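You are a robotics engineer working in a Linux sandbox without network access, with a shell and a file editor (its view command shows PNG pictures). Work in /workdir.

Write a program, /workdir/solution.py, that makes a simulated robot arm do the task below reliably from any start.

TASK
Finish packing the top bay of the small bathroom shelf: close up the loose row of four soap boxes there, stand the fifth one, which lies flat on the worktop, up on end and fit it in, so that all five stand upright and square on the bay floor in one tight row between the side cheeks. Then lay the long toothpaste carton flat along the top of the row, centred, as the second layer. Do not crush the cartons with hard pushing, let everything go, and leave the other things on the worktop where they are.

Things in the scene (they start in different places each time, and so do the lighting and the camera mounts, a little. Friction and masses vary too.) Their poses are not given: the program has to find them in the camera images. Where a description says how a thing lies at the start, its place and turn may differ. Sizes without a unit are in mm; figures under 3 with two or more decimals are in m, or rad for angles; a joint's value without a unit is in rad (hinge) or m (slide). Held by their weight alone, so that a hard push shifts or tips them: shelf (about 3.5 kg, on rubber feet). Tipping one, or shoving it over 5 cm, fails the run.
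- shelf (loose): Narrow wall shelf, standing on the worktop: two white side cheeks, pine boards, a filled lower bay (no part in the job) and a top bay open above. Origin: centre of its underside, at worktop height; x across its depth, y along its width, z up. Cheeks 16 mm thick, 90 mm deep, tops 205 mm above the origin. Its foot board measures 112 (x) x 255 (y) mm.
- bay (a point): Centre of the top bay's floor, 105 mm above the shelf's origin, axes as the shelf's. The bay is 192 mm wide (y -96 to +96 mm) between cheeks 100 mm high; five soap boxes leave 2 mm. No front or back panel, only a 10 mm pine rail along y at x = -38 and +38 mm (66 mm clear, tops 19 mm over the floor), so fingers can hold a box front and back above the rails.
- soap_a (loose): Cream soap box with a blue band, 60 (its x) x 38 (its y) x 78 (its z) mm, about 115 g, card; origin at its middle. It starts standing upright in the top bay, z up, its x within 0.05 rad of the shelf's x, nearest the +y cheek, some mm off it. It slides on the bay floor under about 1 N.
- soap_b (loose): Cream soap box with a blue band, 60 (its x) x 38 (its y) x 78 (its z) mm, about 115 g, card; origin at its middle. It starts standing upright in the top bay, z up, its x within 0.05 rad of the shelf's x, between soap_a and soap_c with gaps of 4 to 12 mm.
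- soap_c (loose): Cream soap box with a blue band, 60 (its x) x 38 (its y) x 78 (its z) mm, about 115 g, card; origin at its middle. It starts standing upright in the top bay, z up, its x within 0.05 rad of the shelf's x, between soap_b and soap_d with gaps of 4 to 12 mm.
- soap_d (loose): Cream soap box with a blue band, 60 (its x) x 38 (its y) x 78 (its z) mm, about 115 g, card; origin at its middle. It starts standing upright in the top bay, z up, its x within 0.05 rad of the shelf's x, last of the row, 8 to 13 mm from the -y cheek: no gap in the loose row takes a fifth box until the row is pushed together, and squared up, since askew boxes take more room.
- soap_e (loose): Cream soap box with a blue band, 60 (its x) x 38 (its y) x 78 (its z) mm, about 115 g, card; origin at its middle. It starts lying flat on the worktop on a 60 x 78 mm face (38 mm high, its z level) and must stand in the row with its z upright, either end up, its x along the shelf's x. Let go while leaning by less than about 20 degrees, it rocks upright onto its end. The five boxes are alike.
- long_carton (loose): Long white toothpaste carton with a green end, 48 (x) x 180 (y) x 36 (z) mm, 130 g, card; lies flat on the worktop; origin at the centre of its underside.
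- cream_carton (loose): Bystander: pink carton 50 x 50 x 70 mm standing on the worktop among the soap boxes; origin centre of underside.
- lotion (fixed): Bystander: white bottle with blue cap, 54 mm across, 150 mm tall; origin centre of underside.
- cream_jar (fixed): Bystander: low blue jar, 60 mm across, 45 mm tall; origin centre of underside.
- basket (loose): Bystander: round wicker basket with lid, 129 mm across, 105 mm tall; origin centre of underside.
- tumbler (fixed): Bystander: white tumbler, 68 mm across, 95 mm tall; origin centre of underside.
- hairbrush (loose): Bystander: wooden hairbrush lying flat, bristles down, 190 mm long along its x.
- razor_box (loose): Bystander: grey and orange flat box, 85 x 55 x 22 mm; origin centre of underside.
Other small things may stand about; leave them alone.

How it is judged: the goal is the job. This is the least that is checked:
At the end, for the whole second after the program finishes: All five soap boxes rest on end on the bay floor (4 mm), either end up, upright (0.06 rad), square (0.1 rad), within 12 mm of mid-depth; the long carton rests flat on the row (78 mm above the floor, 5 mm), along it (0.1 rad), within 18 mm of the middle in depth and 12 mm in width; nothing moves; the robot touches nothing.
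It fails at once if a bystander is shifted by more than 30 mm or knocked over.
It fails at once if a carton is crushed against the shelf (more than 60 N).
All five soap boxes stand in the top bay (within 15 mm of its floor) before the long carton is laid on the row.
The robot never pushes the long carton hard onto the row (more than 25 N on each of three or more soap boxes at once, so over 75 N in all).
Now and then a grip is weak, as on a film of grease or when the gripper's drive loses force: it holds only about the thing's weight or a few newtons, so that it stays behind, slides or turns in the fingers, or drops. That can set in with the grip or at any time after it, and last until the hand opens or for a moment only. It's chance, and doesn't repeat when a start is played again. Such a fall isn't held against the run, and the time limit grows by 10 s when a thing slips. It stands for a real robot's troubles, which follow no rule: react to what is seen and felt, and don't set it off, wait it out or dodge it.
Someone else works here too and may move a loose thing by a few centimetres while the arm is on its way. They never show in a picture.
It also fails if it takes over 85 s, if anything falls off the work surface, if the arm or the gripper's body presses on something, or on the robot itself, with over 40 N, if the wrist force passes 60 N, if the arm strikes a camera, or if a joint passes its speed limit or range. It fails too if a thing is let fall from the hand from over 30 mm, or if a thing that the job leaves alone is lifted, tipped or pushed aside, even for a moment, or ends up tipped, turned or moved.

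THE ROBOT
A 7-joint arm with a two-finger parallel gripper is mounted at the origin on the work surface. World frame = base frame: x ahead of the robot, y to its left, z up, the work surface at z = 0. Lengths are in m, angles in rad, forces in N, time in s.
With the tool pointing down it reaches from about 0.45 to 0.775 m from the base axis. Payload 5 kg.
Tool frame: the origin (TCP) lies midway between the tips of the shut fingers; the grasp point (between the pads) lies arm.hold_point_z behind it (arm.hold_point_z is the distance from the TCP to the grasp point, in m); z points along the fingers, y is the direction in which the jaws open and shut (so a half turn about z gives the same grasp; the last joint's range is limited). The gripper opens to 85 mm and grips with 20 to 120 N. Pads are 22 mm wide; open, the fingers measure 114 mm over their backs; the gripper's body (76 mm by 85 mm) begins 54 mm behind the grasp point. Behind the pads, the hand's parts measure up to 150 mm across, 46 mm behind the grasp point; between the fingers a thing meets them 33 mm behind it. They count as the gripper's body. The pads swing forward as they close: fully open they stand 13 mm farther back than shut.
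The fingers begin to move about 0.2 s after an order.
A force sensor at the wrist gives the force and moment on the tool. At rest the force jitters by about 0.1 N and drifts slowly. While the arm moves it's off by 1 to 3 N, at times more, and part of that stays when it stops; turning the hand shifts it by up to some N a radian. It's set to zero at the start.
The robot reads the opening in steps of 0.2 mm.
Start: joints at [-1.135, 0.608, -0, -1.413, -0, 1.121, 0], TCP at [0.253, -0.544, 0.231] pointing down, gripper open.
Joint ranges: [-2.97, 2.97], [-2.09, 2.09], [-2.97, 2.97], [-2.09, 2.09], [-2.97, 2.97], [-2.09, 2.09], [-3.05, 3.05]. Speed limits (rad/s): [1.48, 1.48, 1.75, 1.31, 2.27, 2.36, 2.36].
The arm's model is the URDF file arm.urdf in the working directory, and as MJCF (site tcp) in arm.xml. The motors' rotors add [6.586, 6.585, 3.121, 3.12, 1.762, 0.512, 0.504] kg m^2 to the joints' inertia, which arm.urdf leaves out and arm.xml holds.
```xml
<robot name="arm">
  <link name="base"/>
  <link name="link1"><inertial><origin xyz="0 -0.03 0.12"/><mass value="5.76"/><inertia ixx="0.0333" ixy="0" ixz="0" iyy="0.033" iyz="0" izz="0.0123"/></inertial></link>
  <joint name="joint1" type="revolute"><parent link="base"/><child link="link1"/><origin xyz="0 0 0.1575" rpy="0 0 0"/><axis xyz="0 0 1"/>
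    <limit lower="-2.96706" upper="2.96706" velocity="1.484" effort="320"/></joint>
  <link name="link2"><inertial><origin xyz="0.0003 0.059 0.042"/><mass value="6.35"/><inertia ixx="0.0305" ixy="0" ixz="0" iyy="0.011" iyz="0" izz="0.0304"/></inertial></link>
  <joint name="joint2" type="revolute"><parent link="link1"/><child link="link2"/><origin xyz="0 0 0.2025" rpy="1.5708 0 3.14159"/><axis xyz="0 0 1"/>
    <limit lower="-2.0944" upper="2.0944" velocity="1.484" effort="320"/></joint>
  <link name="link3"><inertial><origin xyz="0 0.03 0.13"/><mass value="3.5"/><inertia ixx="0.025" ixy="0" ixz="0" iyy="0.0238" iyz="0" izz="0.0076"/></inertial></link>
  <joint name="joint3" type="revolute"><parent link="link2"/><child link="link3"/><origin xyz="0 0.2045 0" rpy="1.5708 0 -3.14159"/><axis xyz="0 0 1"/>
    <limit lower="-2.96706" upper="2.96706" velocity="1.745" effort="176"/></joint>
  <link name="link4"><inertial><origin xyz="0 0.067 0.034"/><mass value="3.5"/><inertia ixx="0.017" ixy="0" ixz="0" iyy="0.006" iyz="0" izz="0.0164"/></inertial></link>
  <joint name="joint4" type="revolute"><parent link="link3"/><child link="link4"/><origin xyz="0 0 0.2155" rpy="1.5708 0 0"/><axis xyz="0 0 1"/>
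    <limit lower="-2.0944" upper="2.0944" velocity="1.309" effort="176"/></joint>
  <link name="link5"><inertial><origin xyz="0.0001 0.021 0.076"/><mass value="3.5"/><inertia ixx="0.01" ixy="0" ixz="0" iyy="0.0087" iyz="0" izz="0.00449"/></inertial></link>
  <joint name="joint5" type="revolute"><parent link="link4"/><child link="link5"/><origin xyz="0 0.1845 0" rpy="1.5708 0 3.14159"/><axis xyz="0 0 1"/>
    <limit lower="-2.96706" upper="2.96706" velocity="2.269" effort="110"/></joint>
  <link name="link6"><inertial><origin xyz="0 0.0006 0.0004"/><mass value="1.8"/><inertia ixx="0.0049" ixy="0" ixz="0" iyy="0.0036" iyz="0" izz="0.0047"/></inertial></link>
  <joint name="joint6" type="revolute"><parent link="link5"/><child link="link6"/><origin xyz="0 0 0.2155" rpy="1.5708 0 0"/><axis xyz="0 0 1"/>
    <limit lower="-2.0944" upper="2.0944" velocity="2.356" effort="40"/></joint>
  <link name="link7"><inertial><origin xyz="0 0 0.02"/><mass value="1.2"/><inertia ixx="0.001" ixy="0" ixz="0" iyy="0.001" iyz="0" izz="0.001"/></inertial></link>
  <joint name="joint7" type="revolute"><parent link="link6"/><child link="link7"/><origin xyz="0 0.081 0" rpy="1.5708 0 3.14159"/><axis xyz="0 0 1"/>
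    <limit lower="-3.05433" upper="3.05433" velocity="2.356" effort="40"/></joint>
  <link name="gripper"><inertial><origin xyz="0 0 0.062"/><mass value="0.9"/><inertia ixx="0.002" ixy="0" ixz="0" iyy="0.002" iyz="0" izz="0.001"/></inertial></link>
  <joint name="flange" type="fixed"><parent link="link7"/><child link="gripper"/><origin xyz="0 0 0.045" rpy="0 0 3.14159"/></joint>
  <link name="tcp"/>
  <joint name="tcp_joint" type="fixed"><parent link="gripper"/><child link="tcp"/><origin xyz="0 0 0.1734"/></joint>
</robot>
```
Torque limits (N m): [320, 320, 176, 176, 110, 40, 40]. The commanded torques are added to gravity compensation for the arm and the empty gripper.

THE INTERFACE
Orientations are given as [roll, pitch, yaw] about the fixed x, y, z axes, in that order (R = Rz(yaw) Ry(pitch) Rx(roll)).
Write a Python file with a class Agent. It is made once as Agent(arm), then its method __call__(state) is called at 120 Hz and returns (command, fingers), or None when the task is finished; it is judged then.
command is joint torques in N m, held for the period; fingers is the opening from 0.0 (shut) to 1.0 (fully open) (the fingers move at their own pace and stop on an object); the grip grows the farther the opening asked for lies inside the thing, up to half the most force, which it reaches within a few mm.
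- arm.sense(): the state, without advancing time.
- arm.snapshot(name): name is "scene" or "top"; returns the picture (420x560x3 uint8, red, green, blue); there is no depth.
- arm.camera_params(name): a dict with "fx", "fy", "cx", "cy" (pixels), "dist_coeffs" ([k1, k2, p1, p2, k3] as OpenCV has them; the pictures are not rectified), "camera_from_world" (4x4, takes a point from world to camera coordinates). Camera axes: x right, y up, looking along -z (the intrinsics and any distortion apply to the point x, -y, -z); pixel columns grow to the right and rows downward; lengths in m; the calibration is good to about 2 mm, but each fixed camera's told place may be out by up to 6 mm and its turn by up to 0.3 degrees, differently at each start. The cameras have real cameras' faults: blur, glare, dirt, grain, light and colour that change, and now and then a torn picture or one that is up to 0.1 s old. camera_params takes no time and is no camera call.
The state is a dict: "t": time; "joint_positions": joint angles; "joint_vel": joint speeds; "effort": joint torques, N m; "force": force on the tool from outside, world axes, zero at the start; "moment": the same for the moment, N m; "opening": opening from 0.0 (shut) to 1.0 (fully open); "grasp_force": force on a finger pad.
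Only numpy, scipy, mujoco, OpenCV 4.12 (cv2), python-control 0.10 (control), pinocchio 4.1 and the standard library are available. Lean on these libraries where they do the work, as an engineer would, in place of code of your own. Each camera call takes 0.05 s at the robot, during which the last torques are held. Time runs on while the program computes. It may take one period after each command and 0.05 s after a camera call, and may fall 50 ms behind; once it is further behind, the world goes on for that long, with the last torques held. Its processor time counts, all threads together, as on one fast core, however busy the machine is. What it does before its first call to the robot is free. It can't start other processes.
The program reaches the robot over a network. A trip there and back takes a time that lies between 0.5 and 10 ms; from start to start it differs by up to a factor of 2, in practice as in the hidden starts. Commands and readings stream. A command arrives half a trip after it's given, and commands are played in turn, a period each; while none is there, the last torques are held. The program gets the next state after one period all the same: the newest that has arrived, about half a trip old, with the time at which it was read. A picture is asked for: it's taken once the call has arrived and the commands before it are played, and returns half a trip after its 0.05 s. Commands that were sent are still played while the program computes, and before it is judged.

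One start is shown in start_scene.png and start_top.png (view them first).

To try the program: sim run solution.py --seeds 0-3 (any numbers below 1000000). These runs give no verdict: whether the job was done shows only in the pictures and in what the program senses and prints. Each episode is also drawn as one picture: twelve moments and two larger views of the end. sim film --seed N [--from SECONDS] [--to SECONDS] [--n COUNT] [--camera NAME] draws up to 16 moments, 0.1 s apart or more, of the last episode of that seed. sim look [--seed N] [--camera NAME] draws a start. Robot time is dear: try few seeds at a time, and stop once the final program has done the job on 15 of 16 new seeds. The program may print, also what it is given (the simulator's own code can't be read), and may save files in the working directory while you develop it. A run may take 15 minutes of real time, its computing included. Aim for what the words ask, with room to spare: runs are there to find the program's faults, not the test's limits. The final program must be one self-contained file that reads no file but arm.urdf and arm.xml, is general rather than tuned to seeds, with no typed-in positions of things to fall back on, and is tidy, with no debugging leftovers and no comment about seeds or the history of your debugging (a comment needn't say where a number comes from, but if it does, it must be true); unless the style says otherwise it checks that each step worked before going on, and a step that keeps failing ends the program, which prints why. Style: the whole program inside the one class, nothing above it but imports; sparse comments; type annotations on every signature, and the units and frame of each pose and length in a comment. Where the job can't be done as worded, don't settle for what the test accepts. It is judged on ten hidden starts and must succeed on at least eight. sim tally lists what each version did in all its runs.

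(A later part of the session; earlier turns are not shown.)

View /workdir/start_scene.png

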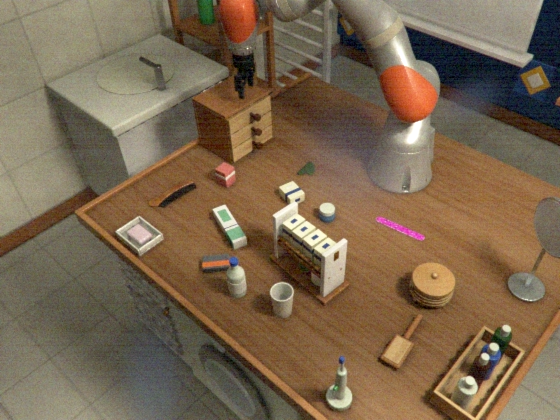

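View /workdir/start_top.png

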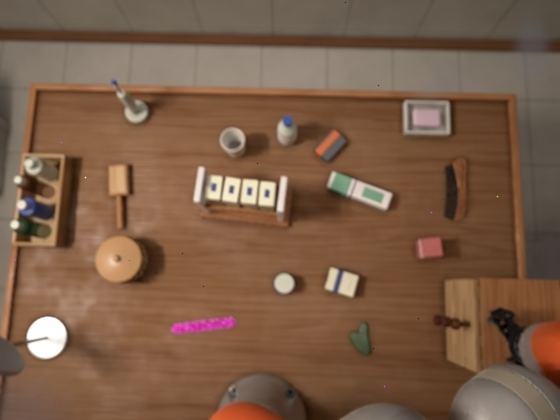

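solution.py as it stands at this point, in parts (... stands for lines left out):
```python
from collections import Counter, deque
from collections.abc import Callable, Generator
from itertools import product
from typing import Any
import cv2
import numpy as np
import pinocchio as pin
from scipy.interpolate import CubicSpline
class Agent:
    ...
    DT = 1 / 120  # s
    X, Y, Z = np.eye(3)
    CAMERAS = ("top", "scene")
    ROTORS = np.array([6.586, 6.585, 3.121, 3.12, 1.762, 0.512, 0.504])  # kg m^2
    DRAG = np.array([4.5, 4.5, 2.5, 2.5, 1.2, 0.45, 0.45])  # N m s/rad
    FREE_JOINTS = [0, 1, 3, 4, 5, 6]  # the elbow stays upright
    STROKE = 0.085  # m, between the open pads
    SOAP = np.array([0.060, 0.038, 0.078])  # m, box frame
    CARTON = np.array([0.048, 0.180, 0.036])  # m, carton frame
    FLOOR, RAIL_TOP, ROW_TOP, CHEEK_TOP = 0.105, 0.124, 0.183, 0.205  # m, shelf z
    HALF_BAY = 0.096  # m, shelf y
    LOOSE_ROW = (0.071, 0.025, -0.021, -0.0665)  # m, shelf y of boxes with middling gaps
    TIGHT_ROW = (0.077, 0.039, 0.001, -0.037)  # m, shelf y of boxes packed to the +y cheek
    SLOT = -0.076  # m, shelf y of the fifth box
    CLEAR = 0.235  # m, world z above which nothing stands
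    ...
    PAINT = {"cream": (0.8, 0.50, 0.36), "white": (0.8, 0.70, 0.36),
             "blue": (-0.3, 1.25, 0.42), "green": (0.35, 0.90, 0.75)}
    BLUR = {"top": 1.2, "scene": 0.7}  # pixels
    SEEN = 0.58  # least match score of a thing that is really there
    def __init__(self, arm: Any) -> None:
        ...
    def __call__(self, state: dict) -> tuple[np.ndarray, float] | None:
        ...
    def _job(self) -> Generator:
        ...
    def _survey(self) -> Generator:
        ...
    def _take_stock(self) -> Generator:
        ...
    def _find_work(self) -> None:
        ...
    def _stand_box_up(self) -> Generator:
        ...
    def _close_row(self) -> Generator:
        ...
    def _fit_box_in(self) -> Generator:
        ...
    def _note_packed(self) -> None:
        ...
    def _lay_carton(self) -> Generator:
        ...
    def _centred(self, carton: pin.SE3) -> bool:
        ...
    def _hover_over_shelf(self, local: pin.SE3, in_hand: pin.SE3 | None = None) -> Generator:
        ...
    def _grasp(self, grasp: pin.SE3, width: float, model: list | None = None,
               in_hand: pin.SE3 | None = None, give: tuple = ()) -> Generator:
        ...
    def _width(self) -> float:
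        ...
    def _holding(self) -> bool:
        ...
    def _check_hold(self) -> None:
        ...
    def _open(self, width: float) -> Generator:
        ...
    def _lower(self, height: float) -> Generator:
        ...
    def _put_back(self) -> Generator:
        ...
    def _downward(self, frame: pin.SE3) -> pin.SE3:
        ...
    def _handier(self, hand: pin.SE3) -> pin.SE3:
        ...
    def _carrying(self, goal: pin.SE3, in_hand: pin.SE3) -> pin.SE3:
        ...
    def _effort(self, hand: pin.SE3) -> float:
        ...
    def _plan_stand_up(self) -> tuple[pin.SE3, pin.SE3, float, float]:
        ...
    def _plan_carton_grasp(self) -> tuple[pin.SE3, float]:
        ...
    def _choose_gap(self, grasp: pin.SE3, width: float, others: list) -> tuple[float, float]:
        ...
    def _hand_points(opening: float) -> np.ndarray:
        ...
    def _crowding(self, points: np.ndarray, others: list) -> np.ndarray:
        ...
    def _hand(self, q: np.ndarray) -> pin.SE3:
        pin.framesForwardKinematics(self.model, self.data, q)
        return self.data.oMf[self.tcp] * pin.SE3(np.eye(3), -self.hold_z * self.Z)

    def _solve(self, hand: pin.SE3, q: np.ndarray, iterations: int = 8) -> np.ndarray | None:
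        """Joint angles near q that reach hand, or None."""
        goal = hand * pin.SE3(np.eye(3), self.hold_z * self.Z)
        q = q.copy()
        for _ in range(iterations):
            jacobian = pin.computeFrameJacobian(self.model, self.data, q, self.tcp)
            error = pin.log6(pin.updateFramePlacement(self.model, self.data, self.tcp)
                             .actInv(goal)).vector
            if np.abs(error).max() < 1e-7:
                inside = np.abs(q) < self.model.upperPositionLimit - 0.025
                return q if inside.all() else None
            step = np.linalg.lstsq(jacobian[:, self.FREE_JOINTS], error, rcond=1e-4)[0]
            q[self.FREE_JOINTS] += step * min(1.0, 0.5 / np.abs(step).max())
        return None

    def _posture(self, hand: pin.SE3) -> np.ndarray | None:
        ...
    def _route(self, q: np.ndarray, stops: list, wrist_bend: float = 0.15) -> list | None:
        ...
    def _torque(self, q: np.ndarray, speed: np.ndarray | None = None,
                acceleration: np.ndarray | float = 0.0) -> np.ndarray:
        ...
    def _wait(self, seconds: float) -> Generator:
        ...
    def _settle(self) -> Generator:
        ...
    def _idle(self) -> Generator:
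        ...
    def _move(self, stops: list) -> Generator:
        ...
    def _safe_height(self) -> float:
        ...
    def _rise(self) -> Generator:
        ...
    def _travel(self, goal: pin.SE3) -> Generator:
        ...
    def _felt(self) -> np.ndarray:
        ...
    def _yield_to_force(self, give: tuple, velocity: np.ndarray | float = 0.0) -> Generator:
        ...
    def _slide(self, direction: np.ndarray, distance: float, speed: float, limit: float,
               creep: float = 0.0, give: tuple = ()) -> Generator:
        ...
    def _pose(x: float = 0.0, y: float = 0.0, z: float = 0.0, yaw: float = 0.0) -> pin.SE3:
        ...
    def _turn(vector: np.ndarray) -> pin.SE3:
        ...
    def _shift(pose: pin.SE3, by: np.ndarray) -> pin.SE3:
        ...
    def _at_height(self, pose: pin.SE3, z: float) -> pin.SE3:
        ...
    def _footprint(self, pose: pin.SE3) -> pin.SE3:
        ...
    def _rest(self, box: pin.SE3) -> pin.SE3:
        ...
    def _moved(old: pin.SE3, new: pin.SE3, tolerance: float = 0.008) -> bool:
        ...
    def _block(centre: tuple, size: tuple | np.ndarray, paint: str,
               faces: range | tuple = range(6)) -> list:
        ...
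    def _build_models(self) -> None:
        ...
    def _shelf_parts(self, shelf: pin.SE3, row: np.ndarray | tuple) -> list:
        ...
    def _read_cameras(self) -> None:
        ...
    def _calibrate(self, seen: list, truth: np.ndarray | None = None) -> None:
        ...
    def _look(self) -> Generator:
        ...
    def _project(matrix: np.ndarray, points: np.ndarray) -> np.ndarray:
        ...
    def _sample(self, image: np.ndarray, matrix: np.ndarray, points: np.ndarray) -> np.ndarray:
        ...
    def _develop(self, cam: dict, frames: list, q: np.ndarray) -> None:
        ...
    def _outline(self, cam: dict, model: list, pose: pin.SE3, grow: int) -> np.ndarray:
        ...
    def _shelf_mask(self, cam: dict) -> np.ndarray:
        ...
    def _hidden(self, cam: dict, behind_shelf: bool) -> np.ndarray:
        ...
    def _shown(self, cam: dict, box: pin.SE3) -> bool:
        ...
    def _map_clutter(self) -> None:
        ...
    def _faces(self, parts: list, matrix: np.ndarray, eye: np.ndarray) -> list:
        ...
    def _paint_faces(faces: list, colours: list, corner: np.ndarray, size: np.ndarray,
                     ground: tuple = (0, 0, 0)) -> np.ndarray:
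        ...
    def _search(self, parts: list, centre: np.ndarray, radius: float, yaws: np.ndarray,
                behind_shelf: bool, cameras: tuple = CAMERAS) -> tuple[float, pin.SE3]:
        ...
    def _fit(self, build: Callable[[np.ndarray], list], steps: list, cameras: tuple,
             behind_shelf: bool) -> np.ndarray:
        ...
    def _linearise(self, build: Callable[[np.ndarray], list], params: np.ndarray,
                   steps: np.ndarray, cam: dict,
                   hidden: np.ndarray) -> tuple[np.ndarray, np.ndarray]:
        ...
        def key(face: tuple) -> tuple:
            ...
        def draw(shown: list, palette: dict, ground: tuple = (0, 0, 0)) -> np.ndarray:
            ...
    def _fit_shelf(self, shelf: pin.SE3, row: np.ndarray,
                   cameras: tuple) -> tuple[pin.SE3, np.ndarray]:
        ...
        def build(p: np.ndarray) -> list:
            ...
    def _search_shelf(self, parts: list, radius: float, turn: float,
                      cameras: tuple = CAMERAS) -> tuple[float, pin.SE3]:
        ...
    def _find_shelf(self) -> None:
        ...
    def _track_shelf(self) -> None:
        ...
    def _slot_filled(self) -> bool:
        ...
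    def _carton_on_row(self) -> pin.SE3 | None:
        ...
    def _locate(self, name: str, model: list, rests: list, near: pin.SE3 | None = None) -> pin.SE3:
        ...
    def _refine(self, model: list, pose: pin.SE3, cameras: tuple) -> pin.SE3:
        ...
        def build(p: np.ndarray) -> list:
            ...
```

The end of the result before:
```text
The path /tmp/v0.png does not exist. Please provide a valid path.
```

```bash
cd /workdir; python - <<'E'
s=open('solution.py').read()
s=s.replace('''            jacobian = pin.computeFrameJacobian(self.model, self.data, q, self.tcp)
            error = pin.log6(pin.updateFramePlacement(self.model, self.data, self.tcp)
                             .actInv(goal)).vector
''','''            pin.framesForwardKinematics(self.model, self.data, q)
            error = pin.log6(self.data.oMf[self.tcp].actInv(goal)).vector
''').replace('''            step = np.linalg.lstsq(''','''            jacobian = pin.computeFrameJacobian(self.model, self.data, q, self.tcp)
            step = np.linalg.lstsq(''')
open('solution.py','w').write(s)
E
OMP_NUM_THREADS=1 python /tmp/vt2.py
```

View /tmp/v0.png

```text
[1.654 0.129 0.015] 2.5 0.011 [ 0.057  0.578 -0.814] [ 0.065 -0.058  0.036] [-0.126  1.158  0.    -1.285 -0.625  1.491  2.661] 0.0 0.011 [0.    0.    0.008] [array([ 0.587, -0.305]), array([ 0.587, -0.305])]
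[1.639 0.151 0.013] 4.0 0.011 [ 0.461  0.354 -0.814] [-0.021 -0.105  0.036] [-0.33   1.548  0.    -0.399 -0.765  1.777  2.228] 0.3 0.011 [0.    0.    0.008] [array([ 0.472, -0.251]), array([ 0.472, -0.251])]
[1.682 0.169 0.014] 1.9 0.011 [-0.355 -0.251 -0.9  ] [-0.02   0.068  0.036] [-0.914  1.031  0.    -1.951  1.937  1.058 -2.976] 0.0 0.011 [0.    0.    0.008] [array([ 0.337, -0.293]), array([ 0.338, -0.294])]
[1.607 0.155 0.014] 1.3 0.011 [-0.066 -0.577 -0.814] [ 0.039 -0.024  0.036] [-0.666  1.26   0.    -1.039  0.495  1.679 -2.691] 2.6 0.011 [ 0.    -0.01   0.008] [array([ 0.547, -0.428]), array([ 0.547, -0.427])]
[1.586 0.133 0.013] 1.4 0.011 [ 0.094  0.573 -0.814] [ 0.024 -0.036  0.036] [-0.059  0.951  0.    -1.89  -1.268  1.012  2.786] 0.0 0.011 [0.    0.    0.008] [array([ 0.551, -0.235]), array([ 0.551, -0.235])]
[1.615 0.17  0.014] 1.2 0.011 [ 0.396  0.425 -0.814] [-0.024  0.078  0.036] [ 0.035  1.318  0.    -0.906 -0.617  1.675  2.541] 0.0 0.011 [0.    0.    0.008] [array([ 0.414, -0.369]), array([ 0.414, -0.37 ])]
[1.637 0.193 0.014] 1.3 0.011 [ 0.52   0.259 -0.814] [0.021 0.012 0.036] [-0.266  1.108  0.    -1.413 -0.869  1.297  2.564] 1.6 0.011 [0.    0.02  0.008] [array([ 0.667, -0.221]), array([ 0.668, -0.22 ])]
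[1.606 0.165 0.012] 1.9 0.011 [ 0.341  0.47  -0.814] [0.014 0.019 0.036] [-0.108  1.063  0.    -1.534 -0.83   1.279  2.653] 0.8 0.011 [0.    0.    0.008] [array([ 0.542, -0.313]), array([ 0.541, -0.313])]
[1.648 0.145 0.014] 21.7 0.011 [ 0.113  0.42  -0.9  ] [ 0.148 -0.018  0.036] [ 0.024  1.454  0.    -0.722 -0.796  1.794  2.431] 12.4 0.011 [ 0.    -0.01   0.016] [array([ 0.512, -0.384]), array([ 0.512, -0.385])]
[1.611 0.114 0.012] 1.8 0.011 [ 0.033  0.434 -0.9  ] [-0.038  0.024  0.036] [-0.058  1.194  0.    -1.362 -1.296  1.209  2.509] 0.0 0.011 [0.    0.    0.008] [array([ 0.465, -0.245]), array([ 0.466, -0.245])]
[1.46  0.103 0.013] 1.5 0.011 [-0.042  0.579 -0.814] [-0.062 -0.056  0.036] [-0.235  1.073  0.    -1.508 -1.442  0.898  2.436] 0.0 0.011 [0.    0.    0.008] [array([ 0.409, -0.218]), array([ 0.409, -0.218])]
[1.413 0.171 0.012] 20.9 0.011 [-0.169 -0.401 -0.9  ] [ 0.071 -0.042  0.036] [-0.793  1.45   0.    -0.732  0.983  1.603 -2.283] 34.6 0.011 [0.    0.    0.008] [array([ 0.374, -0.352]), array([ 0.374, -0.353])]
```

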